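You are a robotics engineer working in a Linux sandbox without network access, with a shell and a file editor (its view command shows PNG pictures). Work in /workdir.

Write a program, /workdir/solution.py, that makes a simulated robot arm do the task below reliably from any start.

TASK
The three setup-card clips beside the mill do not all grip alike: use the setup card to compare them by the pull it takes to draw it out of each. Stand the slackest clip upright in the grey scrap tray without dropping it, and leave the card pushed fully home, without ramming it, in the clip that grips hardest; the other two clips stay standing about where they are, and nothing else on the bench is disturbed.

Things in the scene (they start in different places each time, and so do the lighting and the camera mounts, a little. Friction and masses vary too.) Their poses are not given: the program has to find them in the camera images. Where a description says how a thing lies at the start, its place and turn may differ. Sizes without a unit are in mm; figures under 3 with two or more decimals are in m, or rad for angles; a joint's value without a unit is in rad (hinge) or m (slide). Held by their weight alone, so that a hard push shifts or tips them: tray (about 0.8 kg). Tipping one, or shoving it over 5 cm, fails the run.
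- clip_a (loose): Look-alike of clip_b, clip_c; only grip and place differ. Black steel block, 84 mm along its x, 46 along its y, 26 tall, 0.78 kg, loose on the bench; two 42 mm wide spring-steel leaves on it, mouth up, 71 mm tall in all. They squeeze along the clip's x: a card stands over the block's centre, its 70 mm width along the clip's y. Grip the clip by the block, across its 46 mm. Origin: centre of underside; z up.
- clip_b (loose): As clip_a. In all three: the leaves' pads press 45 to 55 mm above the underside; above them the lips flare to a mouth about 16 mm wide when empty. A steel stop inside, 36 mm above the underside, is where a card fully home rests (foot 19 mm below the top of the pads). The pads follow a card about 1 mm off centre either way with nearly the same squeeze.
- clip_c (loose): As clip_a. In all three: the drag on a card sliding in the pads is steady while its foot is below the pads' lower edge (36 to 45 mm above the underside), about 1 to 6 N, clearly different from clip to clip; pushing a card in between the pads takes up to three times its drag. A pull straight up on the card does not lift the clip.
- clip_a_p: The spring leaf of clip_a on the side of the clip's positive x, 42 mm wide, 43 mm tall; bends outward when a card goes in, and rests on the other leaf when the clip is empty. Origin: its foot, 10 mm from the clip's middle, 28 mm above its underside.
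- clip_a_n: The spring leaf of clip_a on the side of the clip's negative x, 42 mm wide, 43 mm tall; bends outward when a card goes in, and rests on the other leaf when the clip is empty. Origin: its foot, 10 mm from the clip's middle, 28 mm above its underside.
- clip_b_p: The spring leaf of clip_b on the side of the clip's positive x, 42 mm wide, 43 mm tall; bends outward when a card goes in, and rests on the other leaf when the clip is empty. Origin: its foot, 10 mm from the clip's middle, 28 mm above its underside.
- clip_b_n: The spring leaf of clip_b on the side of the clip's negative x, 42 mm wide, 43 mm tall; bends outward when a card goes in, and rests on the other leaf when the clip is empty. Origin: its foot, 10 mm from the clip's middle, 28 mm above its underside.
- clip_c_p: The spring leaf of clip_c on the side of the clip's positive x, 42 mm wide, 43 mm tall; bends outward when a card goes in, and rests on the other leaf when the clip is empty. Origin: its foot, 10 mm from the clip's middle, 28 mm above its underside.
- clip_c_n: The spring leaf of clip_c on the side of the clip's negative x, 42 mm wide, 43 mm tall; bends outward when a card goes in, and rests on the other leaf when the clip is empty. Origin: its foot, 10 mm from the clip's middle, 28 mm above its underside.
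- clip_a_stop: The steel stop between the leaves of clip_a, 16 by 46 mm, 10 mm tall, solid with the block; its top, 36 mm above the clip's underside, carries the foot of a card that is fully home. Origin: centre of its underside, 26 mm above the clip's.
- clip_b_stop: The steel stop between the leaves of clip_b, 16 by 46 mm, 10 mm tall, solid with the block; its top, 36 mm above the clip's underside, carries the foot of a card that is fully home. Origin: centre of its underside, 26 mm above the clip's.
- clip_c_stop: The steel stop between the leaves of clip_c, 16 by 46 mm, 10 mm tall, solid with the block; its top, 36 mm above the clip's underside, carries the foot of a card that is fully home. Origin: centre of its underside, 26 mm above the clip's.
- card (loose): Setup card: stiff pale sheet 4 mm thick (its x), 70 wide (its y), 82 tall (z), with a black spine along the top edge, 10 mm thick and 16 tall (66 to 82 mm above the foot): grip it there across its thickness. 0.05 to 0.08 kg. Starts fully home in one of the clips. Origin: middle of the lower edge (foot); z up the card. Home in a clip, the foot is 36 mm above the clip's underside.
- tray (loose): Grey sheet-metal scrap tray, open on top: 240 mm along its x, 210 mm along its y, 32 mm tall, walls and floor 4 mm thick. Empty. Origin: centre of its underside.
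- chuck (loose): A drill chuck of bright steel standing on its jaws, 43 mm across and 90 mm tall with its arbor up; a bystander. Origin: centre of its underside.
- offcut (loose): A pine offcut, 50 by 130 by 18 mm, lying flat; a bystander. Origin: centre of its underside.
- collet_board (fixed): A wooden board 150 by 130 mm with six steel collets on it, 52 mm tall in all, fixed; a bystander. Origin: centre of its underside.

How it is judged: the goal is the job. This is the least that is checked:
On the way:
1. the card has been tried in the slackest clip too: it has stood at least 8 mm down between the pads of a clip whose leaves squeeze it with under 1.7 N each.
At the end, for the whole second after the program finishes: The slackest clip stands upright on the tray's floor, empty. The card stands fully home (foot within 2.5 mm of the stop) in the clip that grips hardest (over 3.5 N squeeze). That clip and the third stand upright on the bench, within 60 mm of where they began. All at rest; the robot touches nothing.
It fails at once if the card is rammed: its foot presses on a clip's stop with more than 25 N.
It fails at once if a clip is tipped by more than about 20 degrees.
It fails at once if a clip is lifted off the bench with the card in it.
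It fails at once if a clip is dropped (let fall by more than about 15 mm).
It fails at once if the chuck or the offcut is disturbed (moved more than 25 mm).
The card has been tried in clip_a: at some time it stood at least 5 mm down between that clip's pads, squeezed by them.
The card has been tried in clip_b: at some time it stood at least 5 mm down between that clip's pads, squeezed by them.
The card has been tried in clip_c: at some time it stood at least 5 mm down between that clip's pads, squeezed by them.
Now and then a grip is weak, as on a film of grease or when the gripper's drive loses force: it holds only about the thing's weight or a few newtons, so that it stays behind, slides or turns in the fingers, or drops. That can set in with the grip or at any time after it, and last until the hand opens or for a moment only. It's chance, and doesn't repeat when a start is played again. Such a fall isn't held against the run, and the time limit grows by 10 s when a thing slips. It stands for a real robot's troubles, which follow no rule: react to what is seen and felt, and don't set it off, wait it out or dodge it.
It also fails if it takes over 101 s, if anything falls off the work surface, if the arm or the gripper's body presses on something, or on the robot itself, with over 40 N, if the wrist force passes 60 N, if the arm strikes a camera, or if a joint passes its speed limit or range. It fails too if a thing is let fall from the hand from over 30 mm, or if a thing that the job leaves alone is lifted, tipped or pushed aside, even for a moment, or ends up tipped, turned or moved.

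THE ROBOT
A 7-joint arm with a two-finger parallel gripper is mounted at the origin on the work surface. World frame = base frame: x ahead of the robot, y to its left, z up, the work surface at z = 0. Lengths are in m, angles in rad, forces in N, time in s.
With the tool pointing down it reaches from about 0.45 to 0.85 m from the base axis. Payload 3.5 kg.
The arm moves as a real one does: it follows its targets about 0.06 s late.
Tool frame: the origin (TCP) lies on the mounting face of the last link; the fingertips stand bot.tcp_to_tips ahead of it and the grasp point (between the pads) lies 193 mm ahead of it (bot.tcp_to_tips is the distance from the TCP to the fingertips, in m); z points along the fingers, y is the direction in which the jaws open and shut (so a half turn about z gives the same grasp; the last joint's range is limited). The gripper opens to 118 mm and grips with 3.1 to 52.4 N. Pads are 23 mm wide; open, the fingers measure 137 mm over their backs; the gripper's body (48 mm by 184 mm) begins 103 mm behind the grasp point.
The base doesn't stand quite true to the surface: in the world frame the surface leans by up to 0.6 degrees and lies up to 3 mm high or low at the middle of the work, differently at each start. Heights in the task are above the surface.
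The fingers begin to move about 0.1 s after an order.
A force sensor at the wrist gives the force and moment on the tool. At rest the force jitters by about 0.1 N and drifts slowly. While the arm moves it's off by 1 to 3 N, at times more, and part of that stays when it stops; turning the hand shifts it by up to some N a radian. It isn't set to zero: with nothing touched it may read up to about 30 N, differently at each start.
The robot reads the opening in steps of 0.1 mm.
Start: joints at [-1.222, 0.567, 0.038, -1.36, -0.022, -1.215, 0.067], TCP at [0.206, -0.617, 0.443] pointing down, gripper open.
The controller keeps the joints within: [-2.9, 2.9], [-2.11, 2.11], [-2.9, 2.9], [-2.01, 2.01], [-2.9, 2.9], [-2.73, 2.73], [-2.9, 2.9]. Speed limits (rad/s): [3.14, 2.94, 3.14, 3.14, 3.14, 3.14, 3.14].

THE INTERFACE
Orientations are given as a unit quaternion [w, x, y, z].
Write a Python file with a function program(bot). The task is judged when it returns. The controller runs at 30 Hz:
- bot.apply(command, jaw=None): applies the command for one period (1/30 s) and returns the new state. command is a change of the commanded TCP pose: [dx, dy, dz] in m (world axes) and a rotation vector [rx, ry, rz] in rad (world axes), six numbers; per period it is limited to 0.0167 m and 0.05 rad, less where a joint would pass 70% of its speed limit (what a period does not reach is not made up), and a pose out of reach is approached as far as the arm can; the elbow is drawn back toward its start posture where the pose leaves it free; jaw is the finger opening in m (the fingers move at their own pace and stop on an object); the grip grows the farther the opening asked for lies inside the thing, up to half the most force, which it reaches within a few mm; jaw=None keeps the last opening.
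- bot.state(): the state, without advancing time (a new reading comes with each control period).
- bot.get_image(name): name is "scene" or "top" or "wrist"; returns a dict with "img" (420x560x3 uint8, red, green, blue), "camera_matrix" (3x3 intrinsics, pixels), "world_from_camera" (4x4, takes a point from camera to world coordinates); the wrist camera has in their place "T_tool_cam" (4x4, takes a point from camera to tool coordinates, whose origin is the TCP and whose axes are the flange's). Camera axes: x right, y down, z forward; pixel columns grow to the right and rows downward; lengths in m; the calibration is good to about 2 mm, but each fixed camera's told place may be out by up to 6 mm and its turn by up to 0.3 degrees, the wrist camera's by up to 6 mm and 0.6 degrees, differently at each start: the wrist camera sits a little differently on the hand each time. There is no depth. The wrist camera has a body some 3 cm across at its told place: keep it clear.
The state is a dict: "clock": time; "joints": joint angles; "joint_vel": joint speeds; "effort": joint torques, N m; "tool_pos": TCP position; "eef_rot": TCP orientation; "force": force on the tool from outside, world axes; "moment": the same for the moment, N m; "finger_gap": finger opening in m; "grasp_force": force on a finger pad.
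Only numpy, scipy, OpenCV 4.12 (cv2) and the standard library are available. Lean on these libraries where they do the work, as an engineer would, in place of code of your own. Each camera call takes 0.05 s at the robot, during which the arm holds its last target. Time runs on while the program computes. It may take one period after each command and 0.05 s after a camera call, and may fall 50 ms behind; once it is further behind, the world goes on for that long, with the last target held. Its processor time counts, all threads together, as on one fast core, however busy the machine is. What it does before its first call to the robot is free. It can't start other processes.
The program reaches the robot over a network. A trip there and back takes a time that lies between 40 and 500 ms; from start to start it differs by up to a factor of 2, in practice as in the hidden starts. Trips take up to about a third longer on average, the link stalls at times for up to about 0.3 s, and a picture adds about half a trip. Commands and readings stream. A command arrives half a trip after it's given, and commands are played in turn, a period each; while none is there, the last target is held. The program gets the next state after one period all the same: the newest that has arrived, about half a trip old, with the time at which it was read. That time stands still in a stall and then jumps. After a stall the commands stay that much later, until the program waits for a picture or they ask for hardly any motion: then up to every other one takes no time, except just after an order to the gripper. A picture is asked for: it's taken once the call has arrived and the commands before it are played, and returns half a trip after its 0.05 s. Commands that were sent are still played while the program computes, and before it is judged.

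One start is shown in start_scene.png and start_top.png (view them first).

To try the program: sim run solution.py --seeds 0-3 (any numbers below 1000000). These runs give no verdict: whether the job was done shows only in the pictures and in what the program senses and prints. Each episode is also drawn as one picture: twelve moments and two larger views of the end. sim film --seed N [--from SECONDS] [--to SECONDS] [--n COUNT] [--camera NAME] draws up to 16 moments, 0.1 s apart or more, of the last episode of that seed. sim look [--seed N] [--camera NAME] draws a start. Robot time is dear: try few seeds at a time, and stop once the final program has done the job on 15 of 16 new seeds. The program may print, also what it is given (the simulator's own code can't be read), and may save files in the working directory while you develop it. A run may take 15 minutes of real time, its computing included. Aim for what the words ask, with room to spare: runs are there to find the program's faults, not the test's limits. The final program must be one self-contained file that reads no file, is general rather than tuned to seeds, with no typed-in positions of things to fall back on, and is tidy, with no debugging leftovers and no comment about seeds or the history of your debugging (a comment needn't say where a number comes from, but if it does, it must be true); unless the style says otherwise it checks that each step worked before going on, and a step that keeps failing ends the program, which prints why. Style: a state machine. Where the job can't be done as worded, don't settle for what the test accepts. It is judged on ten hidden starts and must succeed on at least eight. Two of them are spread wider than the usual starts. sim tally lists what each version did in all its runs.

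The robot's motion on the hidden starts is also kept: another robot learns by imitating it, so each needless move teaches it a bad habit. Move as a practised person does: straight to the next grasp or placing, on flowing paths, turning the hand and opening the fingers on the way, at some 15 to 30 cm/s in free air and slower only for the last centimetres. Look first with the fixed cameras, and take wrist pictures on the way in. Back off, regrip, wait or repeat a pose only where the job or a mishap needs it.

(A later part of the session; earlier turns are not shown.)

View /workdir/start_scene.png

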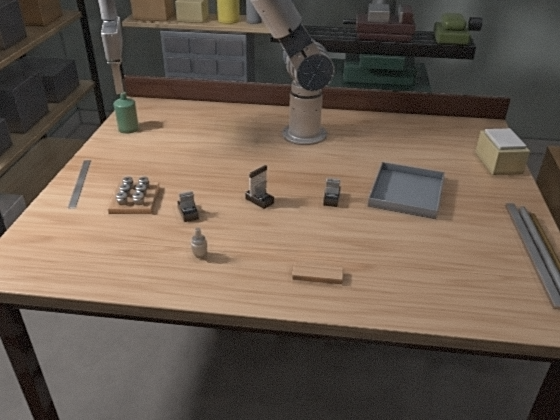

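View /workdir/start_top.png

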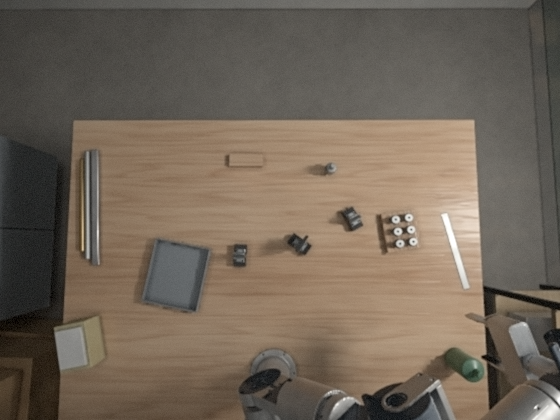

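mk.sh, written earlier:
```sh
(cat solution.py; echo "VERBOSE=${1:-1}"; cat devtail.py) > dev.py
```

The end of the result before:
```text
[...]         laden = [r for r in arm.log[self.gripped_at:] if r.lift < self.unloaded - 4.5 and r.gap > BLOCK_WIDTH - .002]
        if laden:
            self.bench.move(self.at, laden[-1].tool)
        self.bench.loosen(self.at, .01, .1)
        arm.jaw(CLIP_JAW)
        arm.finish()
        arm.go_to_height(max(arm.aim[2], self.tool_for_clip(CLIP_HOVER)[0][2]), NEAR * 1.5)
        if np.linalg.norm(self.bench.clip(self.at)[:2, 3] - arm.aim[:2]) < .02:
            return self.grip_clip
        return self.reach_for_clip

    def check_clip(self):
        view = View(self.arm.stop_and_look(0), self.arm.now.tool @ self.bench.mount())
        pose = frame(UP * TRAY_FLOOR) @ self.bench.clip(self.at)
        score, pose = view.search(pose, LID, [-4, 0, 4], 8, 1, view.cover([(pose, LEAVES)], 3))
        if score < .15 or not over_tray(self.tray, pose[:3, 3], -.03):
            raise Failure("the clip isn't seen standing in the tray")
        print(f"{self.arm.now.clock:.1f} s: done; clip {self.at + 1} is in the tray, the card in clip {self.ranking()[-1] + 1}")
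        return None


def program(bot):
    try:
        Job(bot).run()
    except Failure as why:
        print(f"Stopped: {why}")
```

```bash
cd /workdir && cat -n solution.py | sed -n 1,430p
```

```bash
cd /workdir && cat -n solution.py | sed -n 430,900p
```

```text
     1	"""Compare three card clips by their pull, scrap the slackest and leave the card in the hardest.
     2	
     3	The fixed cameras find the clips and the tray. The wrist camera, calibrated against the finger
     4	pads, refines each clip on the way in and shows whether a held thing has slid in the fingers.
     5	The job itself is the state machine `Job`. Lengths are in m, angles in rad, forces in N.
     6	"""
     7	from collections import Counter, deque, namedtuple
     8	
     9	import cv2
    10	import numpy as np
    11	from scipy.linalg import block_diag
    12	from scipy.ndimage import maximum_filter
    13	from scipy.optimize import least_squares
    14	from scipy.signal import find_peaks
    15	from scipy.spatial.transform import Rotation
    16	
    17	cv2.setNumThreads(1)
    18	
    19	# Boxes (lower corner, upper corner) in each thing's own frame.
    20	BLOCK = np.array([[-.042, -.023, 0], [.042, .023, .026]])
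    21	LID = np.array([[-.042, -.023, .02599], [.042, .023, .026]])    # from above, the sides mirror the wood
    22	LEAVES = np.array([[-.013, -.023, .026], [.013, .023, .072]])
    23	SHEET = np.array([[-.002, -.035, 0], [.002, .035, .066]])
    24	SPINE = np.array([[-.005, -.035, .066], [.005, .035, .082]])
    25	TRAY = np.array([[-.120, -.105, 0], [.120, .105, .032]])
    26	TRAY_FLOOR = .004
    27	SPINE_WIDTH, BLOCK_WIDTH = 2 * SPINE[1, 0], 2 * BLOCK[1, 1]
    28	
    29	# Heights of the card's foot above a clip's underside.
    30	HOME, TRIAL, PADS_TOP, CLEAR, MOUTH, HOVER, TRAVEL = .036, .043, .055, .065, .072, .090, .108
    31	
    32	GRASP_POINT = .193                    # ahead of the TCP
    33	CARD_REACH = GRASP_POINT + .073       # from the TCP to the foot of a card held by its spine
    34	CLIP_REACH = GRASP_POINT + .024       # from the TCP to the underside of a held clip
    35	CARD_JAW, CLIP_JAW = .030, .058       # openings on the way in
    36	CLIP_HOVER = .085                     # the hand's height above a clip's grasp when it looks at it
    37	INNER_RADIUS = .50                    # paths bend round the base to stay this far from it
    38	
    39	PERIOD = 1 / 30
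    40	FAST, NEAR, PUSH, PULL, TOUCH = .26, .09, .025, .011, .009    # speeds
    41	TURN = 1.3                            # the hand's rate of turn
    42	GRIP_STIFFNESS = 35e3                 # squeeze per m that the opening asked for lies inside the thing
    43	FIRM, FULL_SQUEEZE = 120., 26.2       # a squeeze to ask for, and what the gripper then gives
    44	LEAST_MARGIN = .17                    # pulls closer together than this are measured again
    45	TRIES = 4
    46	UP = np.array([0., 0., 1.])
    47	
    48	
    49	class Failure(Exception):
    50	    """The job can't go on; the message says why."""
    51	
    52	
    53	# ---------------------------------------------------------------- geometry
    54	
    55	def frame(p=(0, 0, 0), rotvec=(0, 0, 0)):
    56	    T = np.eye(4)
    57	    T[:3, :3] = cv2.Rodrigues(np.array(rotvec, float))[0]
    58	    T[:3, 3] = p
    59	    return T
    60	
    61	
    62	def pointing_down(p, yaw):
    63	    return frame(p, UP * yaw) @ np.diag([1., -1, -1, 1])
    64	
    65	
    66	def carry(T, pts):
    67	    return pts @ T[:3, :3].T + T[:3, 3]
    68	
    69	
    70	def yaw_of(pose):
    71	    return np.arctan2(pose[1, 0], pose[0, 0])
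    72	
    73	
    74	def corners(box):
    75	    return np.array([[box[i, 0], box[j, 1], box[k, 2]] for i in (0, 1) for j in (0, 1) for k in (0, 1)])
    76	
    77	
    78	def project(K, cam_from_thing, pts):
    79	    c = carry(cam_from_thing, pts) @ K.T
    80	    return c[..., :2] / np.maximum(c[..., 2:], 1e-3)
    81	
    82	
    83	def outline(box, eye, spacing):
    84	    """Points on the edges that bound a box as seen from `eye`, with each edge's direction and number."""
    85	    pts, dirs, ids = [], [], []
    86	    for a in range(3):
    87	        b, c = (a + 1) % 3, (a + 2) % 3
    88	        for i in (0, 1):
    89	            for j in (0, 1):
    90	                if ((eye[b] > box[i, b]) == i) != ((eye[c] > box[j, c]) == j):
    91	                    n = max(int((box[1, a] - box[0, a]) / spacing), 1)
    92	                    p = np.empty((n, 3))
    93	                    p[:, a] = np.linspace(box[0, a], box[1, a], n + 2)[1:-1]
    94	                    p[:, b], p[:, c] = box[i, b], box[j, c]
    95	                    pts.append(p)
    96	                    dirs.append(np.tile(np.eye(3)[a], (n, 1)))
    97	                    ids.append(np.full(n, 4 * a + 2 * i + j))
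    98	    return np.vstack(pts), np.vstack(dirs), np.concatenate(ids)
    99	
   100	
   101	def round_base(path):
   102	    """The level path bowed outward wherever it would pass too near the robot's base."""
   103	    radius = np.linalg.norm(path, axis=1)
   104	    least = np.linspace(*np.minimum(radius[[0, -1]], INNER_RADIUS), len(path))
   105	    return path * (np.maximum(radius, least) / radius)[:, None]
   106	
   107	
   108	def pad_boxes(gap):
   109	    """The two black finger pads in the tool frame, as measured in wrist pictures."""
   110	    return [np.array([[-.0101, y, .1427], [.0101, y + .0025, .2035]]) for y in (gap / 2, -gap / 2 - .0025)]
   111	
   112	
   113	def finger_boxes(gap):
   114	    return [np.array([[-.013, y, .09], [.013, y + .011, .206]]) for y in (gap / 2, -gap / 2 - .011)]
   115	
   116	
   117	def card_in_tool(along, reach):
   118	    """Pose of a held card whose foot lies `along` the tool's x and `reach` ahead of the TCP."""
   119	    return np.array([[0, 1, 0, along], [1, 0, 0, 0], [0, 0, -1, reach], [0, 0, 0, 1.]])
   120	
   121	
   122	# ---------------------------------------------------------------- pictures
   123	
   124	def greyness(img):
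   125	    """0 on bare wood, lit or shaded; about 1 on what has no colour."""
   126	    f = cv2.GaussianBlur(img.astype(np.float32), (0, 0), .8)
   127	    warmth = (f[..., 0] - f[..., 2]) / (f[..., 0] + f[..., 2] + 10)
   128	    return 1 - warmth / max(float(np.percentile(warmth[::4, ::4], 75)), .1)
   129	
   130	
   131	def sample(image, uv):
   132	    flat = uv.astype(np.float32).reshape(-1, uv.shape[-2], 2)
   133	    return cv2.remap(image, flat, None, cv2.INTER_LINEAR, borderMode=cv2.BORDER_REPLICATE).reshape(uv.shape[:-1])
   134	
   135	
   136	class View:
   137	    """A picture together with the pose of its camera."""
   138	
   139	    def __init__(self, picture, camera):
   140	        self.img, self.K, self.camera = picture["img"], picture["camera_matrix"], camera
   141	        self.luma = cv2.GaussianBlur(cv2.cvtColor(self.img, cv2.COLOR_RGB2GRAY).astype(np.float32), (0, 0), .6)
   142	        self.grey = np.clip(greyness(self.img), 0, 1)
   143	        self.woodness = np.log(self.luma + 15) - .8 * self.grey
   144	
   145	    def pixels(self, pose, pts):
   146	        return project(self.K, np.linalg.solve(self.camera, pose), pts)
   147	
   148	    def on_plane(self, uv, z):
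   149	        ray = self.camera[:3, :3] @ np.linalg.solve(self.K, [*uv, 1])
   150	        return self.camera[:3, 3] + ray * (z - self.camera[2, 3]) / ray[2]
   151	
   152	    def cover(self, bodies, grow):
   153	        """Mask of the pixels that the (pose, box) bodies take up."""
   154	        mask = np.zeros(self.luma.shape, np.uint8)
   155	        for pose, box in bodies:
   156	            hull = cv2.convexHull(np.clip(self.pixels(pose, corners(box)), -4000, 4000).round().astype(np.int32))
   157	            cv2.fillConvexPoly(mask, hull, 1)
   158	            cv2.polylines(mask, [hull], True, 1, 2 * grow)
   159	        return mask
   160	
   161	    def edges(self, pose, box, spacing, hidden=None):
   162	        """The visible outline of a box: points, their pixels, outward normals and edge numbers."""
   163	        pts, dirs, ids = outline(box, np.linalg.solve(pose, self.camera)[:3, 3], spacing)
   164	        uv = self.pixels(pose, pts)
   165	        along = self.pixels(pose, pts + 1e-3 * dirs) - uv
   166	        normal = along[:, ::-1] * [1, -1] / (np.linalg.norm(along, axis=1, keepdims=True) + 1e-9)
   167	        normal *= np.sign(np.sum(normal * (uv - self.pixels(pose, box.mean(0))), axis=1))[:, None]
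   168	        h, w = self.luma.shape
   169	        ok = (uv > 6).all(1) & (uv < [w - 7, h - 7]).all(1)
   170	        if hidden is not None:
   171	            ok[ok] = hidden[tuple(uv[ok].round().astype(int).T[::-1])] == 0
   172	        return pts[ok], uv[ok], normal[ok], ids[ok]
   173	
   174	    def darkness(self, uv, across):
   175	        """How well each set of points lies on the outline of something black, up to 1."""
   176	        return np.tanh((sample(self.woodness, uv + across) - sample(self.woodness, uv - across)) / .7).mean(-1)
   177	
   178	    def best_shift(self, uv, across, reach, step):
   179	        g = np.arange(-reach, reach + step / 2, step)
   180	        shifts = np.stack(np.meshgrid(g, g), -1).reshape(-1, 1, 2)
   181	        score = self.darkness(uv + shifts, across)
   182	        return score.max(), shifts[score.argmax(), 0]
   183	
   184	    def search(self, pose, box, degrees, reach, step, hidden=None):
   185	        """Slide and turn a black box, level, to where its outline fits best: (score, pose)."""
   186	        best = (-1., pose)
   187	        for turn in np.radians(degrees):
   188	            trial = pose @ frame(rotvec=UP * turn)
   189	            pts, uv, normal, _ = self.edges(trial, box, .004, hidden)
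   190	            if len(uv) < 8:
   191	                continue
   192	            score, shift = self.best_shift(uv, max(step, 1.3) * normal, reach, step)
   193	            if score > best[0]:
   194	                middle = carry(trial, pts.mean(0))
   195	                trial[:3, 3] += self.on_plane(self.pixels(trial, pts.mean(0)) + shift, middle[2]) - middle
   196	                best = (score, trial)
   197	        return best
   198	
   199	    def measure(self, pose, box, width, hidden=None, shift=0):
   200	        """Find short runs of a black box's outline to a fraction of a pixel: (points, pixels, normals).
   201	
   202	        Of the steps in brightness it takes one at which the colour changes too, unlike a shadow's."""
   203	        pts, uv, normal, ids = self.edges(pose, box, .0015, hidden)
   204	        s = np.arange(-width - 1, width + 1.01, .25)
   205	        found = []
   206	        for edge in np.unique(ids):
   207	            members = np.flatnonzero(ids == edge)
   208	            for run in np.array_split(members, 1 + (len(members) >= 12)):
   209	                across = uv[run, None] + shift + s[:, None] * normal[run, None]
   210	                slope, tint = (np.mean(p[:, 4:] - p[:, :-4], axis=0)
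   211	                               for p in (sample(self.luma, across), -sample(self.grey, across)))
   212	                steps = find_peaks(slope, height=3)[0]
   213	                if len(run) >= 4 and len(steps):
   214	                    k = steps[np.argmax(slope[steps] * (np.maximum(tint[steps], 0) + .05) ** 1.5)]
   215	                    a, b, c = slope[k - 1:k + 2]
   216	                    offset = s[k + 2] + .125 * (a - c) / (a - 2 * b + c - 1e-6)
   217	                    mid = run[len(run) // 2]
   218	                    found.append([*pts[mid], *(uv[mid] + shift + offset * normal[mid]), *normal[mid]])
   219	        return np.split(np.reshape(found, (-1, 7)), [3, 5], axis=1)
   220	
   221	
   222	CardFit = namedtuple("CardFit", "score shift moved")
   223	
   224	
   225	def fit_card(view, pose, lowest, highest):
   226	    """Where the two ends of the spine put a card that is expected at `pose`.
   227	
   228	    The shift is in the card's frame; `moved` says that it fits clearly better than none."""
   229	    along, rise = (g.ravel() for g in np.meshgrid(np.arange(-.008, .0081, .00025), np.arange(lowest, highest, .0005)))
   230	    shifts = np.c_[np.zeros_like(along), along, rise]
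   231	    score = -.1 * np.abs(along) / .003 - .1 * np.tanh(np.abs(rise) / .003)
   232	    for side in (-1, 1):
   233	        end = np.array([[x, side * SPINE[1, 1], SPINE[1, 2]] for x in (0, -.002, -.001, .001, .002)])
   234	        outward = view.pixels(pose, end[0] * [1, 1.1, 1]) - view.pixels(pose, end[0])
   235	        score = score + view.darkness(view.pixels(pose, end + shifts[:, None]), outward / np.linalg.norm(outward))
   236	    unmoved = score[np.abs(shifts).max(1) < .0011].max()
   237	    return CardFit(score.max(), shifts[score.argmax()], score.max() > unmoved + .15)
   238	
   239	
   240	# ---------------------------------------------------------------- fixed cameras
   241	
   242	CELL = .004
   243	GRID_X, GRID_Y = np.arange(.20, .96, CELL), np.arange(-.72, .72, CELL)
   244	GRID_ORIGIN = np.array([GRID_X[0], GRID_Y[0]])
   245	
   246	
   247	def plan_view(view, z):
   248	    """The picture laid out on a level plane ahead of the robot: rows along x, columns along y."""
   249	    x, y = np.meshgrid(GRID_X, GRID_Y, indexing="ij")
   250	    uv = view.pixels(np.eye(4), np.stack([x, y, np.full_like(x, z)], -1))
   251	    return cv2.remap(view.img, uv.astype(np.float32), None, cv2.INTER_LINEAR, borderMode=cv2.BORDER_REPLICATE)
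   252	
   253	
   254	def find_tray(plan):
   255	    """Pose of the grey rectangle of the tray's size, or None."""
   256	    grey = cv2.morphologyEx((greyness(plan) > .75).astype(np.uint8), cv2.MORPH_OPEN, np.ones((15, 15), np.uint8))
   257	    best = (.07, None)
   258	    for contour in cv2.findContours(grey, cv2.RETR_EXTERNAL, cv2.CHAIN_APPROX_NONE)[0]:
   259	        quad = cv2.boxPoints(cv2.minAreaRect(contour))[:, ::-1] * CELL + GRID_ORIGIN
   260	        short, long = sorted((quad[1] - quad[0], quad[2] - quad[1]), key=np.linalg.norm)
   261	        misfit = np.abs([np.linalg.norm(long), np.linalg.norm(short)] - 2 * TRAY[1, :2]).sum()
   262	        if misfit < best[0]:
   263	            best = (misfit, frame([*quad.mean(0), 0], UP * np.arctan2(long[1], long[0])))
   264	    return best[1]
   265	
   266	
   267	def over_tray(tray, p, margin):
   268	    return (np.abs(carry(np.linalg.inv(tray), p)[:2]) < TRAY[1, :2] + margin).all()
   269	
   270	
   271	Sighting = namedtuple("Sighting", "score pose card")
   272	
   273	
   274	def find_clips(top, scene, plan, tray):
   275	    """Clip-like things, best first, each with the evidence that the card stands in it."""
   276	    luma = cv2.cvtColor(plan, cv2.COLOR_RGB2GRAY)
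   277	    dark = np.clip(1 - luma / (cv2.medianBlur(luma, 51) + 1.), 0, .5) + .5 * np.clip(greyness(plan), 0, 1)
   278	    blob = cv2.GaussianBlur(dark, (0, 0), 4) - cv2.GaussianBlur(dark, (0, 0), 12)
   279	    peaks = np.argwhere((blob == maximum_filter(blob, 17)) & (blob > .05))
   280	    found = []
   281	    for peak in sorted(peaks, key=lambda ij: -blob[tuple(ij)]):
   282	        pose = frame([*(GRID_ORIGIN + CELL * peak), 0])
   283	        if len(found) == 6 or over_tray(tray, pose[:3, 3], .01) or not .35 < np.linalg.norm(pose[:2, 3]) < .9:
   284	            continue
   285	        _, pose = top.search(pose, BLOCK, np.arange(0, 180, 12), 7.5, 1.5)
   286	        above, pose = top.search(pose, BLOCK, np.arange(-9, 10, 3), 1.5, .5)
   287	        aside, seen = scene.search(pose, BLOCK, [0], 7, 1, scene.cover([(pose, LEAVES)], 1))
   288	        card = sum(view.search(p @ frame(UP * HOME), SPINE, [-5, 0, 5], 2.5, .5)[0]
   289	                   for view, p in ((scene, seen), (top, pose)))
   290	        found.append(Sighting(above + aside + blob[tuple(peak)], pose, card))
   291	    clips = []
   292	    for clip in sorted(found, key=lambda c: -c.score):
   293	        if clip.score > .6 and all(np.linalg.norm(clip.pose[:2, 3] - c.pose[:2, 3]) > .06 for c in clips):
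   294	            clips.append(clip)
   295	    return clips
   296	
   297	
   298	# ---------------------------------------------------------------- wrist camera
   299	
   300	class Bench:
   301	    """Running estimate, with covariance, of the wrist camera's mount, the surface and the clips."""
   302	
   303	    MOUNT, SURFACE, BLUR, SIZE = slice(0, 6), slice(6, 9), 9, 19
   304	    ARM_PLAY = np.array([.0006] * 3 + [.0012] * 3)    # how far the tool may be from its reading
   305	
   306	    def __init__(self, told_mount, clips):
   307	        self.told_mount = told_mount
   308	        self.first_seen = np.array([c[:2, 3] for c in clips])
   309	        self.middle = self.first_seen.mean(0)
   310	        self.x = np.r_[np.zeros(9), .2, np.ravel([[*c[:2, 3], yaw_of(c)] for c in clips])]
   311	        shared = np.kron(np.ones((3, 3)), np.diag([.007, .007, 0]) ** 2)
   312	        own = np.diag(np.tile([.004, .004, .08], 3) ** 2)
   313	        self.P = block_diag(np.diag(np.r_[[.004] * 3, [.006] * 3, .0025, .006, .006, .1] ** 2), shared + own)
   314	
   315	    def mount(self, x=None):
   316	        x = self.x if x is None else x
   317	        return self.told_mount @ frame(x[:3], x[3:6])
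   318	
   319	    def height(self, xy, x=None):
   320	        level, *lean = (self.x if x is None else x)[self.SURFACE]
   321	        return level + np.dot(lean, xy - self.middle)
   322	
   323	    def clip(self, i, x=None):
   324	        x = self.x if x is None else x
   325	        place = x[10 + 3 * i:13 + 3 * i]
   326	        return frame([*place[:2], self.height(place[:2], x)], [x[8], -x[7], 0]) @ frame(rotvec=UP * place[2])
   327	
   328	    def top_camera_error(self):
   329	        return np.median([self.clip(i)[:2, 3] for i in range(3)] - self.first_seen, axis=0)
   330	
   331	    def loosen(self, i, distance, turn):
   332	        """Clip i may have been moved."""
   333	        k = np.arange(10 + 3 * i, 13 + 3 * i)
   334	        self.P[k, k] += np.square([distance, distance, turn])
   335	
   336	    def move(self, i, pose):
   337	        self.x[10 + 3 * i:13 + 3 * i] = *pose[:2, 3], yaw_of(pose)
   338	        self.loosen(i, .02, .2)
   339	
   340	    def solve(self, misfit, start):
   341	        """Weigh a picture's misfit against the estimate. The last six unknowns are the arm's play."""
   342	        mean = np.r_[self.x, np.zeros(6)]
   343	        root = block_diag(np.linalg.cholesky(self.P), np.diag(self.ARM_PLAY))
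   344	
   345	        def residual(u):
   346	            r = misfit(mean + root @ u)
   347	            return np.r_[u, r / (1 + (r / 2) ** 2) ** .25]
   348	
   349	        fit = least_squares(residual, np.linalg.solve(root, start - mean), method="lm", ftol=1e-3, xtol=1e-3)
   350	        covariance = root @ np.linalg.solve(fit.jac.T @ fit.jac, root.T)
   351	        return mean + root @ fit.x, covariance[:self.SIZE, :self.SIZE]
   352	
   353	    def calibrate(self, picture, gap):
   354	        """Correct the camera's mount by where it sees the open finger pads; False if it doesn't."""
   355	        view, tool = View(picture, self.mount()), np.eye(4)
   356	        shifts = []
   357	        for pad in pad_boxes(gap):
   358	            _, uv, normal, _ = view.edges(tool, pad, .002)
   359	            shifts.append(view.best_shift(uv, 2 * normal, 27, 1.5)[1])
   360	        z = np.r_[self.x, np.zeros(6)]
   361	        for width in (4, 3, 2):
   362	            runs = [view.measure(tool, pad, width, shift=s) for pad, s in zip(pad_boxes(gap), shifts)]
   363	            pts, uv, normal = (np.vstack(part) for part in zip(*runs))
   364	
   365	            def misfit(z):
   366	                return np.sum((project(view.K, np.linalg.inv(self.mount(z)), pts) - uv) * normal, axis=1) / .35
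   367	
   368	            z, P = self.solve(misfit, z)
   369	            view.camera, shifts = self.mount(z), (0, 0)
   370	        if np.sum(np.abs(misfit(z)) < 2) < 9:
   371	            return False
   372	        self.x, self.P = z[:self.SIZE], P
   373	        return True
   374	
   375	    def refine(self, i, view, tool, bodies, card_inside):
   376	        """Update clip i from a wrist view in which `bodies` hide part of it; False if it isn't seen."""
   377	        def hidden(pose):
   378	            card = [(pose @ frame(UP * HOME), box) for box in (SHEET, SPINE) if card_inside]
   379	            return view.cover([*bodies, *card, (pose, LEAVES)], 3)
   380	
   381	        pose = self.clip(i)
   382	        doubt, _, turn = np.sqrt(self.P.diagonal()[10 + 3 * i:13 + 3 * i])
   383	        if doubt > .003:
   384	            steps = int(np.degrees(3 * turn) / 4)
   385	            _, pose = view.search(pose, LID, 4 * np.arange(-steps, steps + 1), min(7e3 * doubt, 75), 3, hidden(pose))
   386	        _, pose = view.search(pose, LID, [-4, -2, 0, 2, 4], 8, 2, hidden(pose))
   387	        score, pose = view.search(pose, LID, [-1, 0, 1], 2, 1, hidden(pose))
   388	        if score < .3:
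   389	            return False
   390	        z = np.r_[self.x, np.zeros(6)]
   391	        z[10 + 3 * i:12 + 3 * i] = pose[:2, 3]
   392	        z[12 + 3 * i] += yaw_of(np.linalg.solve(self.clip(i), pose))
   393	        for width in (3.5, 2):
   394	            pts, uv, normal = view.measure(pose, LID, width, hidden(pose))
   395	            eye = np.linalg.solve(pose, view.camera)[:2, 3]
   396	            beside_wall = ((np.abs(pts[:, :2]) == LID[1, :2]) & (eye / (pts[:, :2] + 1e-9) > 1)).any(1)
   397	
   398	            def camera(z):
   399	                return tool @ frame(z[-6:-3], z[-3:]) @ self.mount(z)
   400	
   401	            def misfit(z):
   402	                off = np.sum((project(view.K, np.linalg.solve(camera(z), self.clip(i, z)), pts) - uv) * normal, axis=1)
   403	                return (off - z[self.BLUR]) / np.where(beside_wall, .8, .35)
   404	
   405	            z, P = self.solve(misfit, z)
   406	            view.camera, pose = camera(z), self.clip(i, z)
   407	        if np.sum(np.abs(misfit(z)) < 3) < 5:
   408	            return False
   409	        self.x, self.P = z[:self.SIZE], P
   410	        return True
   411	
   412	
   413	# ---------------------------------------------------------------- motion
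   414	
   415	Reading = namedtuple("Reading", "clock tool lift gap squeeze")
   416	
   417	
   418	def never():
   419	    return False
   420	
   421	
   422	class Arm:
   423	    """Streams straight legs through a smoothing window, so that one leg flows into the next."""
   424	
   425	    WINDOW = np.hanning(13)[1:-1] / np.hanning(13).sum()
   426	
   427	    def __init__(self, bot):
   428	        self.bot, self.log, self.picture_times, self.order = bot, [], [], None
   429	        self.record(bot.state())
   430	        self.restart()
```

```text
   430	        self.restart()
   431	
   432	    @property
   433	    def now(self):
   434	        return self.log[-1]
   435	
   436	    def restart(self):
   437	        """Take the measured pose as the commanded one."""
   438	        self.sent = self.now.tool
   439	        self.aim = np.r_[self.sent[:3, 3], yaw_of(self.sent)]
   440	        self.recent = deque([self.aim] * len(self.WINDOW), len(self.WINDOW))
   441	
   442	    def record(self, state):
   443	        if not self.log or state["clock"] > self.now.clock:
   444	            tool = frame(state["tool_pos"], Rotation.from_quat(state["eef_rot"], scalar_first=True).as_rotvec())
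   445	            self.log.append(Reading(state["clock"], tool, state["force"][2], state["finger_gap"], state["grasp_force"]))
   446	
   447	    def lift(self, n=5):
   448	        """The upward force on the tool, as the sensor reads it."""
   449	        return np.median([r.lift for r in self.log[-n:]])
   450	
   451	    def jaw(self, opening):
   452	        self.order = opening
   453	
   454	    def grip(self, width, squeeze):
   455	        """A light squeeze lets the thing slide before this stiff arm can press it hard on anything."""
   456	        self.jaw(width - squeeze / GRIP_STIFFNESS)
   457	
   458	    def tick(self):
   459	        self.recent.append(self.aim)
   460	        *p, yaw = self.WINDOW @ np.array(self.recent)
   461	        target = pointing_down(p, yaw)
   462	        turn = Rotation.from_matrix(target[:3, :3] @ self.sent[:3, :3].T).as_rotvec()
   463	        self.record(self.bot.apply(np.r_[target[:3, 3] - self.sent[:3, 3], turn], self.order))
   464	        self.sent, self.order = target, None
   465	
   466	    def follow(self, path, speed, unless=never):
   467	        """Run along points (x, y, z, yaw) of the TCP; False if `unless` cut it short."""
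   468	        steps = np.diff(path, axis=0)
   469	        time = np.r_[0, np.cumsum(np.maximum(np.linalg.norm(steps[:, :3], axis=1) / speed, np.abs(steps[:, 3]) / TURN))]
   470	        for t in np.linspace(0, time[-1], 1 + int(np.ceil(time[-1] / PERIOD)))[1:]:
   471	            self.aim = np.array([np.interp(t, time, column) for column in path.T])
   472	            self.tick()
   473	            if unless():
   474	                return False
   475	        return True
   476	
   477	    def go(self, p, yaw, speed=FAST, unless=never):
   478	        path = np.linspace(self.aim, [*p, yaw], 40)
   479	        path[:, :2] = round_base(path[:, :2])
   480	        return self.follow(path, speed, unless)
   481	
   482	    def go_to_height(self, z, speed, unless=never):
   483	        return self.go([*self.aim[:2], z], self.aim[3], speed, unless)
   484	
   485	    def hold(self, seconds):
   486	        for _ in range(round(seconds / PERIOD)):
   487	            self.tick()
   488	
   489	    def finish(self):
   490	        """Let the last leg run out."""
   491	        while np.abs(self.recent[0] - self.aim).max() > 1e-9:
   492	            self.tick()
   493	
   494	    def wait(self, until, seconds=2.):
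   495	        for _ in range(round(seconds / PERIOD)):
   496	            if until():
   497	                return True
   498	            self.tick()
   499	        return until()
   500	
   501	    def picture(self, name):
   502	        asked = self.now.clock
   503	        picture = self.bot.get_image(name)
   504	        self.record(self.bot.state())
   505	        self.picture_times.append(self.now.clock - asked)
   506	        return picture
   507	
   508	    def reaction_time(self):
   509	        """From a touch until the arm has stopped: a trip over the network, the window and the arm's lag."""
   510	        return np.median(self.picture_times) / 1.5 + .2
   511	
   512	    def stop_and_look(self, settle=.13):
   513	        """A wrist picture from the end of the path."""
   514	        self.finish()
   515	        self.hold(settle)
   516	        picture = self.picture("wrist")
   517	        if np.linalg.norm(self.now.tool[:3, 3] - self.aim[:3]) > .006:
   518	            if not self.wait(lambda: np.linalg.norm(self.now.tool[:3, 3] - self.aim[:3]) < .004, .8):
   519	                self.restart()
   520	            picture = self.picture("wrist")
   521	        return picture
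   522	
   523	    def nearest_yaw(self, yaw, p):
   524	        """Of the hand's turns that give this grasp at p, the nearest that the last joint allows."""
   525	        options = yaw + np.pi * np.arange(-3, 4)
   526	        options = options[np.abs(options - np.arctan2(p[1], p[0])) < 2.3]
   527	        return options[np.abs(options - self.aim[3]).argmin()]
   528	
   529	
   530	# ---------------------------------------------------------------- the job
   531	
   532	def pull_from(clock, height, lift):
   533	    """The drag on a card, from the force on the hand against the height of the foot as it is drawn out.
   534	
   535	    The drag is steady until the foot leaves the pads; then the lips help the card on for a few mm.
   536	    That shape is fitted along with the sensor's zero, allowing for its jitter and its slow wander,
   537	    and averaged over the heights at which the pads may really end. Returns the drag and that height."""
   538	    lag = np.abs(clock - clock[:, None])
   539	    noise = .1 ** 2 * np.eye(len(clock)) + .2 ** 2 * np.exp(-lag / .07) + .12 ** 2 * np.exp(-lag / 2)
   540	    whiten = np.linalg.inv(np.linalg.cholesky(noise))
   541	    fits, costs = [], []
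   542	    for error in np.arange(-.004, .0041, .00025):
   543	        shape = np.interp(height - PADS_TOP - error, [-.0003, .0003, .005, .007], [-1, .35, .25, 0])
   544	        (pull, _), misfit, *_ = np.linalg.lstsq(whiten @ np.c_[shape, np.ones_like(shape)], whiten @ lift)
   545	        fits.append((pull, PADS_TOP + error))
   546	        costs.append(misfit.sum() + (error / .0015) ** 2)
   547	    return np.average(fits, axis=0, weights=np.exp((min(costs) - np.array(costs)) / 2))
   548	
   549	
   550	class Job:
   551	    """Each state is a method that does one step, checks it and returns the next state."""
   552	
   553	    def __init__(self, bot):
   554	        self.arm = Arm(bot)
   555	        self.setbacks = Counter()
   556	        self.bench = self.tray = self.clutter = None
   557	        self.at = None                  # the clip being worked on
   558	        self.pulls = [[], [], []]
   559	        self.unchecked = None           # clip whose newest pull awaits proof that the card didn't slip
   560	        self.stops = {}                 # per clip: the stop's height, from where the pull was felt to end
   561	        self.sure_of_foot = False       # the card is held as it was first gripped, with clip and spine agreeing on how
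   562	        self.shaky = False              # the card has slid in the present grip
   563	        self.card = None                # pose of the card in the tool frame
   564	        self.card_bias = None           # what to add to the card's height as the wrist camera sees it
   565	        self.seated = None              # whether the stop was felt, after a push meant to be the last
   566	        self.card_rise = 0.             # how far above home the card stands while it isn't held
   567	        self.unloaded = None            # the force reading when the hand last touched nothing
   568	        self.gripped_at = None          # length of the arm's log when the clip was gripped
   569	        self.lifted_from = None         # TCP height at which the clip was gripped
   570	
   571	    def run(self):
   572	        state = self.survey
   573	        while state:
   574	            state = state()
   575	
   576	    def retry(self, why, state):
   577	        self.setbacks[why] += 1
   578	        if self.setbacks[why] >= TRIES:
   579	            raise Failure(f"{why}, {TRIES} times")
   580	        print(f"{self.arm.now.clock:.1f} s: {why}")
   581	        return state
   582	
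   583	    # ---- helpers
   584	
   585	    def tool_for_card(self, height):
   586	        """TCP place and yaw that put the card's foot `height` above the current clip's underside."""
   587	        clip = self.bench.clip(self.at)
   588	        foot = carry(clip, UP * height)
   589	        yaw = self.arm.nearest_yaw(yaw_of(clip) + np.pi / 2, foot)
   590	        return foot - pointing_down([0, 0, 0], yaw)[:3, :3] @ self.card[:3, 3], yaw
   591	
   592	    def card_to(self, height, speed, unless=never):
   593	        return self.arm.go(*self.tool_for_card(height), speed, unless)
   594	
   595	    def foot_height(self, reading):
   596	        return (reading.tool @ self.card)[2, 3] - self.bench.clip(self.at)[2, 3]
   597	
   598	    def card_gone(self):
   599	        return self.arm.now.gap < .007
   600	
   601	    def look(self, holding=False, card_inside=False, settle=.13):
   602	        """Take a wrist picture and refine the current clip: (view, whether the clip was seen)."""
   603	        picture = self.arm.stop_and_look(settle)
   604	        tool = self.arm.now.tool
   605	        view = View(picture, tool @ self.bench.mount())
   606	        bodies = [(tool, box) for box in finger_boxes(self.arm.now.gap)]
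   607	        bodies += [(tool @ self.card, box) for box in (SHEET, SPINE) if holding]
   608	        return view, self.bench.refine(self.at, view, tool, bodies, card_inside)
   609	
   610	    def check_card(self, view, fresh=False):
   611	        """Compare the card's pose in the hand with a wrist view; correct it if it has slid or is `fresh`."""
   612	        view.camera = self.bench.mount()
   613	        fit = fit_card(view, self.card @ frame(-UP * (self.card_bias or 0)), -.025, .035)
   614	        self.shaky = not fresh and (self.shaky or fit.moved)
   615	        if fresh or fit.moved:
   616	            self.card = self.card @ frame(fit.shift)
   617	            self.sure_of_foot = False
   618	
   619	    def enter(self, height, drag):
   620	        """Push the card through the pads' top with a firm grip, and on to `height` with a light one."""
   621	        foot = self.foot_height(self.arm.now)
   622	        if foot > PADS_TOP - .005:
   623	            self.arm.grip(SPINE_WIDTH, FIRM)
   624	            self.card_to(PADS_TOP - .009, PUSH)
   625	        self.arm.grip(SPINE_WIDTH, 2.5 + drag)
   626	        if foot > height:
   627	            self.card_to(height, PUSH)
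   628	
   629	    def ranking(self):
   630	        """The clips from slackest to hardest."""
   631	        return np.argsort([np.mean(p) for p in self.pulls])
   632	
   633	    def to_try(self):
   634	        """Clips whose pull is unknown or too like another's."""
   635	        untried = [i for i in range(3) if not self.pulls[i]]
   636	        if untried:
   637	            return untried
   638	        mean = [np.mean(p) for p in self.pulls]
   639	        return [i for i in range(3) if len(self.pulls[i]) < 2
   640	                and any(j != i and abs(mean[i] - mean[j]) < LEAST_MARGIN for j in range(3))]
   641	
   642	    def next_clip(self):
   643	        return min(self.to_try() or [self.ranking()[-1]],
   644	                   key=lambda i: np.linalg.norm(self.bench.clip(i)[:2, 3] - self.arm.aim[:2]))
   645	
   646	    # ---- states: the card
   647	
   648	    def survey(self):
   649	        top, scene, wrist = (self.arm.picture(name) for name in ("top", "scene", "wrist"))
   650	        top, scene = (View(p, p["world_from_camera"]) for p in (top, scene))
   651	        plan = plan_view(top, TRAY[1, 2])
   652	        self.tray = find_tray(plan)
   653	        if self.tray is None:
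   654	            return self.retry("the tray isn't in sight", self.survey)
   655	        clips = find_clips(top, scene, plan, self.tray)[:3]
   656	        if len(clips) < 3:
   657	            return self.retry("fewer than three clips are in sight", self.survey)
   658	        self.bench = Bench(wrist["T_tool_cam"], [c.pose for c in clips])
   659	        if not self.bench.calibrate(wrist, self.arm.now.gap):
   660	            return self.retry("the wrist camera doesn't show the finger pads", self.survey)
   661	        self.clutter = greyness(plan) > .55
   662	        self.at = int(np.argmax([c.card for c in clips]))
   663	        return self.reach_for_card
   664	
   665	    def reach_for_card(self):
   666	        self.card = card_in_tool(0, CARD_REACH)
   667	        self.arm.jaw(CARD_JAW)
   668	        self.card_to(HOVER, FAST)
   669	        return self.find_card
   670	
   671	    def find_card(self):
   672	        view, seen = self.look(card_inside=True)
   673	        if not seen:
   674	            self.bench.loosen(self.at, .01, .1)
   675	            return self.retry("the clip with the card isn't where it was seen", self.find_card)
   676	        home = self.bench.clip(self.at) @ frame(UP * HOME)
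   677	        if view.search(home, SPINE, [0], 6, 1)[0] < .15:
   678	            self.at = (self.at + 1) % 3
   679	            return self.retry("the card isn't in this clip", self.reach_for_card)
   680	        return self.grip_card
   681	
   682	    def grip_card(self):
   683	        """Close the fingers lightly on the spine of the card, which stands in the current clip."""
   684	        arm = self.arm
   685	        self.card = card_in_tool(0, CARD_REACH)
   686	        if self.foot_height(arm.now) > HOME + self.card_rise + .025:
   687	            self.card_to(HOME + self.card_rise + .025, NEAR)
   688	        self.card_to(HOME + self.card_rise, NEAR * .7)
   689	        arm.finish()
   690	        arm.grip(SPINE_WIDTH, 6)
   691	        arm.hold(.3)
   692	        view, _ = self.look(holding=True)
   693	        if not arm.wait(lambda: arm.now.gap < SPINE_WIDTH + .001 and arm.now.squeeze > .3, .6):
   694	            return self.retry("the fingers find no card in the clip", self.let_card_go)
   695	        self.check_card(view, fresh=True)
   696	        if self.card_bias is None:
   697	            self.card_bias = HOME - self.foot_height(arm.now)
   698	            self.card = self.card @ frame(UP * self.card_bias)
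   699	            self.sure_of_foot = abs(self.card_bias) < .004
   700	        if not self.to_try() and self.at == self.ranking()[-1]:
   701	            return self.push_home
   702	        return self.insert if self.foot_height(arm.now) > TRIAL + .002 else self.draw
   703	
   704	    def draw(self):
   705	        """Draw the card out at a slow, steady pace and measure the pull."""
   706	        arm, first, start = self.arm, len(self.arm.log), self.foot_height(self.arm.now)
   707	
   708	        def weak():
   709	            return self.card_gone() or all(r.squeeze < .95 * FULL_SQUEEZE and self.foot_height(r) > start + .006
   710	                                           for r in arm.log[-2:])
   711	
   712	        self.bench.loosen(self.at, .0007, .01)
   713	        self.card_to(start + .004, PULL)    # the arm may dip as it reverses, so the grip is firmed only now
   714	        arm.grip(SPINE_WIDTH, FIRM)
   715	        if self.card_to(CLEAR + .001, PULL, weak) and self.card_to(HOVER, NEAR * .6, weak):
   716	            arm.wait(lambda: weak() or self.foot_height(arm.now) > CLEAR)
   717	        if weak():
   718	            return self.retry("the grip on the card gave way", self.put_card_back)
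   719	        clock, height, lift = np.array([(r.clock, self.foot_height(r), r.lift) for r in arm.log[first:]]).T
   720	        sliding = (height > start + .001) & (height < CLEAR)
   721	        if min(np.sum(sliding & (height < PADS_TOP - .002)), np.sum(sliding & (height > PADS_TOP + .002))) < 8:
   722	            return self.retry("too few force readings came through", self.carry_card)
   723	        pull, pads_top = pull_from(clock[sliding], height[sliding], lift[sliding])
   724	        print(f"{arm.now.clock:.1f} s: clip {self.at + 1} takes a pull of {pull:.2f} N")
   725	        self.pulls[self.at].append(pull)
   726	        self.stops[self.at] = self.bench.clip(self.at)[2, 3] + pads_top - (PADS_TOP - HOME)
   727	        self.unchecked = self.at
   728	        return self.carry_card
   729	
   730	    def carry_card(self):
   731	        source, target = self.at, self.next_clip()
   732	        if target != source:
   733	            if self.card_to(TRAVEL, NEAR * 1.5, self.card_gone):
   734	                self.at = target
   735	                self.card_to(TRAVEL, FAST, self.card_gone)
   736	            if self.card_gone():
   737	                self.at = source
   738	                self.card_to(TRAVEL, FAST)
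   739	            self.card_to(HOVER, NEAR)
   740	        return self.aim_card
   741	
   742	    def aim_card(self):
   743	        view, seen = self.look(holding=True)
   744	        if self.card_gone():
   745	            return self.retry("the card slid out of the fingers", self.let_card_go)
   746	        if not seen:
   747	            self.bench.loosen(self.at, .01, .1)
   748	            return self.retry("the clip isn't where it was seen", self.aim_card)
   749	        self.unloaded = self.arm.lift(1)
   750	        self.check_card(view)
   751	        if self.shaky and self.unchecked is not None:
   752	            self.pulls[self.unchecked].pop()
   753	        self.unchecked = None
   754	        self.card_to(MOUTH, NEAR * .6)
   755	        return self.insert if self.to_try() else self.push_home
   756	
   757	    def insert(self):
   758	        """Push the card between the pads, short of the stop."""
   759	        if self.sure_of_foot:
   760	            self.card_to(TRIAL, PUSH)
   761	        else:
   762	            self.enter(TRIAL, drag=5)
   763	        view, _ = self.look(holding=True, settle=0)
   764	        self.check_card(view)
   765	        if self.shaky or self.card_gone():
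   766	            return self.retry("the card slid in the fingers", self.let_card_go)
   767	        return self.draw
   768	
   769	    def push_home(self):
   770	        """Creep onto the stop so slowly that the arm halts within half a millimetre of touching it."""
   771	        arm, first = self.arm, len(self.arm.log)
   772	        drag = np.mean(self.pulls[self.at])
   773	        stop = self.stops[self.at] - self.bench.clip(self.at)[2, 3]
   774	        doubt = .0005 if self.sure_of_foot else .002
   775	
   776	        def on_stop():
   777	            felt = [((r.tool @ self.card)[2, 3] - self.stops[self.at], r.lift) for r in arm.log[first:]]
   778	            sliding = [lift for above, lift in felt if .003 < above < .015]
   779	            level = np.median(sliding) if len(sliding) > 3 else self.unloaded + drag
   780	            return any(above < .005 and lift > level + 2.5 for above, lift in felt)
   781	
   782	        self.enter(stop + doubt, drag)
   783	        self.card_to(stop - doubt - .002, .0005 / arm.reaction_time(), on_stop)
   784	        self.seated = arm.wait(on_stop, arm.reaction_time())
   785	        return self.let_card_go
   786	
   787	    def put_card_back(self):
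   788	        """Stand a card that is badly held between the pads, so that it can be let go."""
   789	        if not self.card_gone():
   790	            self.check_card(self.look(holding=True, settle=0)[0])
   791	        if not self.card_gone() and self.foot_height(self.arm.now) > PADS_TOP - .004:
   792	            self.card_to(PADS_TOP - .007, PUSH)
   793	        self.arm.finish()
   794	        return self.let_card_go
   795	
   796	    def let_card_go(self):
   797	        """Open the fingers only a little, so that the card can't topple, and see how it stands."""
   798	        seated, self.seated = self.seated, None
   799	        if self.unchecked is not None:
   800	            self.pulls[self.unchecked].pop()
   801	            self.unchecked = None
   802	        self.arm.jaw(CARD_JAW if self.card_gone() else .018)
   803	        self.card = card_in_tool(0, CARD_REACH)
   804	        if not seated:
   805	            self.arm.hold(.2)
   806	            if self.foot_height(self.arm.now) < TRIAL:    # lower down, the hand hides a card that stands high
   807	                self.card_to(TRIAL + .003, NEAR * .6)
   808	        view, _ = self.look(card_inside=True)
   809	        self.unloaded = self.arm.lift(1)
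   810	        home = self.bench.clip(self.at) @ frame(UP * (HOME - (self.card_bias or 0)))
   811	        fit = max((fit_card(view, home @ frame([lean, 0, 0]), -.002, .03) for lean in (0, -.004, .004)),
   812	                  key=lambda f: f.score)
   813	        self.card_rise = max(fit.shift[2], 0)
   814	        if seated is None:
   815	            return self.grip_card
   816	        if seated and self.card_rise < .005:
   817	            return self.leave_card
   818	        return self.retry("the card didn't go home", self.grip_card)
   819	
   820	    def leave_card(self):
   821	        self.arm.jaw(CLIP_JAW)
   822	        self.card_to(HOVER, NEAR * 1.5)
   823	        self.at = int(self.ranking()[0])
   824	        return self.reach_for_clip
   825	
   826	    # ---- states: the slackest clip
   827	
   828	    def tool_for_clip(self, height):
   829	        clip = self.bench.clip(self.at)
   830	        p = clip[:3, 3] + UP * (CLIP_REACH + height)
   831	        return p, self.arm.nearest_yaw(yaw_of(clip), p)
   832	
   833	    def reach_for_clip(self):
   834	        self.arm.go(*self.tool_for_clip(.135))
   835	        self.arm.go(*self.tool_for_clip(CLIP_HOVER), FAST * .6)
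   836	        return self.grip_clip
   837	
   838	    def grip_clip(self):
   839	        arm = self.arm
   840	        if not self.look()[1]:
   841	            self.bench.loosen(self.at, .01, .1)
   842	            return self.retry("the slackest clip isn't where it was seen", self.grip_clip)
   843	        if over_tray(self.tray, self.bench.clip(self.at)[:3, 3], -.03):
   844	            return self.check_clip
   845	        self.unloaded = arm.lift(1)
   846	        for height, speed in ((.065, NEAR), (.015, NEAR * 1.5), (0, NEAR * .6)):
   847	            arm.go(*self.tool_for_clip(height), speed)
   848	        arm.finish()
   849	        arm.grip(BLOCK_WIDTH, 15)
   850	        self.gripped_at = len(arm.log)
   851	        if not arm.wait(lambda: arm.now.squeeze > 3) or abs(arm.now.gap - BLOCK_WIDTH) > .002:
   852	            return self.retry("the fingers missed the block", self.let_clip_go)
   853	        self.lifted_from = arm.now.tool[2, 3]
   854	        return self.carry_clip
   855	
   856	    def clip_gone(self):
   857	        arm = self.arm
   858	        aloft = all(r.tool[2, 3] > self.lifted_from + .004 for r in arm.log[-5:])
   859	        return arm.now.gap < BLOCK_WIDTH - .002 or (aloft and arm.lift() > self.unloaded - 3.5)
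   860	
   861	    def spot_in_tray(self):
   862	        """A place well inside the tray that is near, but not too near the base."""
   863	        tray = frame([*self.bench.top_camera_error(), 0]) @ self.tray
   864	        spots = carry(tray, np.array([[x, y, 0] for x in np.linspace(-.04, .04, 9) for y in np.linspace(-.025, .025, 5)]))
   865	        cost = np.linalg.norm(spots[:, :2] - self.arm.aim[:2], axis=1)
   866	        cost += 5 * np.maximum(INNER_RADIUS - np.linalg.norm(spots[:, :2], axis=1), 0)
   867	        return spots[cost.argmin(), :2]
   868	
   869	    def route(self, goal):
   870	        """A curve to the tray and a height for it: low past what stands on the bench, else over it all."""
   871	        def draw(pose, box, value):
   872	            quad = (carry(pose, corners(box)[[0, 2, 6, 4]])[:, :2] - GRID_ORIGIN) / CELL
   873	            cv2.fillConvexPoly(free, quad[:, ::-1].round().astype(np.int32), value)
   874	
   875	        free = cv2.erode((~self.clutter).astype(np.uint8), np.ones((7, 7), np.uint8))
   876	        room = np.array([[-.03] * 3, [.03] * 3])
   877	        draw(self.tray, TRAY + room, 1)
   878	        for xy in self.bench.first_seen:
   879	            draw(frame([*xy, 0]), 2.4 * room, 1)
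   880	        for i in {0, 1, 2} - {self.at}:
   881	            for box in (BLOCK, SPINE):
   882	                draw(self.bench.clip(i), box, 0)
   883	        clearance = cv2.distanceTransform(free, cv2.DIST_L2, 3) * CELL
   884	        start = self.arm.aim[:2]
   885	        rim = [[x, y] for x in np.linspace(-.042, .042, 7) for y in (-.023, 0, .023)] + [[0, -.035], [0, .035]]
   886	        rim = rim @ self.bench.clip(self.at)[:2, :2].T
   887	
   888	        def gap(path):
   889	            return sample(clearance, ((path[:, None] + rim - GRID_ORIGIN) / CELL)[..., ::-1]).min()
   890	
   891	        needed = np.clip(gap(start[None]) - .003, .008, .022)
   892	        side = (goal - start)[::-1] * [1, -1]
   893	        t = np.linspace(0, 1, 40)[:, None]
   894	        curves = [round_base(start + t * (goal - start) + bow * 4 * t * (1 - t) * (1 + skew * (2 * t - 1)) * side)
   895	                  for bow in np.linspace(-.3, .3, 25) for skew in (0, -.6, .6)]
   896	        for curve in sorted(curves, key=lambda c: np.linalg.norm(np.diff(c, axis=0), axis=1).sum()):
   897	            if gap(curve) >= needed:
   898	                return curve, TRAY[1, 2] + .03
   899	        return round_base(start + t * (goal - start)), HOME + SPINE[1, 2] + .022
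   900
```

```bash
cd /workdir && cat -n solution.py | sed -n 900,1000p; wc solution.py; cat mk.sh devtail.py; sim tally
```

```text
   900	
   901	    def carry_clip(self):
   902	        arm = self.arm
   903	        curve, height = self.route(self.spot_in_tray())
   904	        z = self.lifted_from + height
   905	        held = (arm.go_to_height(self.lifted_from + .015, NEAR * .5, self.clip_gone)
   906	                and arm.go_to_height(z, NEAR * (1 if height < .1 else 1.8), self.clip_gone))
   907	        arm.wait(lambda: self.clip_gone() or arm.log[-6].tool[2, 3] > self.lifted_from + .004)
   908	        if not held or self.clip_gone():
   909	            return self.retry("the clip stayed behind", self.let_clip_go)
   910	        if not arm.follow(np.c_[curve, np.tile(arm.aim[2:], (len(curve), 1))], FAST * .85, self.clip_gone):
   911	            return self.retry("the clip fell out of the fingers", self.let_clip_go)
   912	        return self.set_clip_down
   913	
   914	    def set_clip_down(self):
   915	        arm = self.arm
   916	        floor = self.bench.height(arm.aim[:2]) + TRAY_FLOOR + CLIP_REACH
   917	
   918	        def landed():
   919	            return arm.lift(3) > self.unloaded - 2
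   920	
   921	        for height, speed in ((.02, NEAR * 1.3), (.003, NEAR * .6), (-.006, TOUCH)):
   922	            if not arm.go_to_height(floor + height, speed, landed):
   923	                break
   924	        if not arm.wait(landed):
   925	            raise Failure("the tray's floor wasn't felt under the clip")
   926	        if arm.now.tool[2, 3] > floor + .03:
   927	            return self.retry("the clip fell out of the fingers", self.let_clip_go)
   928	        self.bench.move(self.at, arm.now.tool)
   929	        arm.jaw(CLIP_JAW + .01)
   930	        arm.hold(.3)
   931	        arm.go_to_height(floor + .09, NEAR * 1.7)
   932	        return self.check_clip
   933	
   934	    def let_clip_go(self):
   935	        """The clip has left the hand: open it and go back to where its weight was last felt."""
   936	        arm = self.arm
   937	        laden = [r for r in arm.log[self.gripped_at:] if r.lift < self.unloaded - 4.5 and r.gap > BLOCK_WIDTH - .002]
   938	        if laden:
   939	            self.bench.move(self.at, laden[-1].tool)
   940	        self.bench.loosen(self.at, .01, .1)
   941	        arm.jaw(CLIP_JAW)
   942	        arm.finish()
   943	        arm.go_to_height(max(arm.aim[2], self.tool_for_clip(CLIP_HOVER)[0][2]), NEAR * 1.5)
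   944	        if np.linalg.norm(self.bench.clip(self.at)[:2, 3] - arm.aim[:2]) < .02:
   945	            return self.grip_clip
   946	        return self.reach_for_clip
   947	
   948	    def check_clip(self):
   949	        view = View(self.arm.stop_and_look(0), self.arm.now.tool @ self.bench.mount())
   950	        pose = frame(UP * TRAY_FLOOR) @ self.bench.clip(self.at)
   951	        score, pose = view.search(pose, LID, [-4, 0, 4], 8, 1, view.cover([(pose, LEAVES)], 3))
   952	        if score < .15 or not over_tray(self.tray, pose[:3, 3], -.03):
   953	            raise Failure("the clip isn't seen standing in the tray")
   954	        print(f"{self.arm.now.clock:.1f} s: done; clip {self.at + 1} is in the tray, the card in clip {self.ranking()[-1] + 1}")
   955	        return None
   956	
   957	
   958	def program(bot):
   959	    try:
   960	        Job(bot).run()
   961	    except Failure as why:
   962	        print(f"Stopped: {why}")
  962  5308 44524 solution.py
(cat solution.py; echo "VERBOSE=${1:-1}"; cat devtail.py) > dev.py

# ---- development wrapper
import pickle, time, os, traceback
class Spy:
    def __init__(s,b): s.b=b; s.log=[]; s.pics=[]; s.tcp_to_tips=b.tcp_to_tips; s.tag=''; s.job=None
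    def state(s): return s.b.state()
    def apply(s,c,jaw=None):
        st=s.b.apply(c,jaw); j=s.job
        s.log.append((s.tag,np.array(c),jaw,st,j.at,j.card,j.arm.sent)); return st
    def get_image(s,n):
        p=s.b.get_image(n); s.pics.append(dict(p,name=n,s=s.b.state(),tag=s.tag,i=len(s.log),at=s.job.at)); return p
def spy_on(name,fmt):
    f=globals()[name]
    def g(*a): 
        r=f(*a); print('     ',name,fmt(r)); return r
    globals()[name]=g
def program(bot):
    np.set_printoptions(precision=2,suppress=True,linewidth=200)
    VERBOSE and spy_on('fit_card',lambda r:(round(float(r[0]),2),r[1]*1e3,bool(r[2])))
    b=Spy(bot); job=Job(b); b.job=job; state=job.survey; hist=[]
    try:
        while state:
            b.tag=state.__name__; state=state(); B=job.bench
            hist.append((b.tag,job.arm.now.clock,job.at,B.x.copy() if B else None))
            if B and VERBOSE: print('  %.1f %s at=%s'%(job.arm.now.clock,b.tag,job.at),B.clip(job.at)[:3,3]*1e3,None if job.card is None else job.card[:3,3]*1e3)
    except Failure as why: print('Stopped:',why)
    except Exception: traceback.print_exc()
    if job.bench: print('x',job.bench.x[:10]*1e3)
    n=len(os.listdir('runs')); print('saved',n)
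    pickle.dump(dict(log=b.log,pics=b.pics,hist=hist,clips=[job.bench.clip(i) for i in range(3)] if job.bench else None,pulls=job.pulls,key=os.getpid()),open('runs/%d_%d.pkl'%(n,os.getpid()),'wb'))
versions 1-3: 3 runs
version 4, dev.py: 1 runs, on seeds 0; peak wrist force 14 N, highest fall 0 mm, largest shift of a thing to be left alone 0 mm
version 5, probe3.py: 2 runs, on seeds 1-2; peak wrist force 56 N, highest fall 0 mm, largest shift of a thing to be left alone 0 mm
version 6, dev.py: 4 runs, on seeds 1-4; peak wrist force 30 N, highest fall 0 mm, largest shift of a thing to be left alone 0 mm
version 7, dev.py: 6 runs, on seeds 5-10; peak wrist force 30 N, highest fall 1 mm, largest shift of a thing to be left alone 0 mm
version 8, dev.py: 4 runs, on seeds 11-14; peak wrist force 25 N, highest fall 0 mm, largest shift of a thing to be left alone 0 mm
version 9, devf.py: 1 runs, on seeds 15; peak wrist force 3 N, highest fall 0 mm, largest shift of a thing to be left alone 0 mm
version 10, devf.py: 1 runs, on seeds 15; peak wrist force 3 N, highest fall 0 mm, largest shift of a thing to be left alone 0 mm
version 11, devf.py: 1 runs, on seeds 15; peak wrist force 5 N, highest fall 0 mm, largest shift of a thing to be left alone 0 mm
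version 12, snap.py: 7 runs, on seeds 26,31,38,40,42,58,71; peak wrist force 0 N, highest fall 0 mm, largest shift of a thing to be left alone 0 mm
version 13, devf.py: 1 runs, on seeds 15; peak wrist force 5 N, highest fall 3 mm, largest shift of a thing to be left alone 0 mm
version 14, devf.py: 1 runs, on seeds 30; peak wrist force 6 N, highest fall 0 mm, largest shift of a thing to be left alone 0 mm
version 15, devf.py: 1 runs, on seeds 30; peak wrist force 28 N, highest fall 50 mm, largest shift of a thing to be left alone 0 mm
The program as it stands hasn't run.
```

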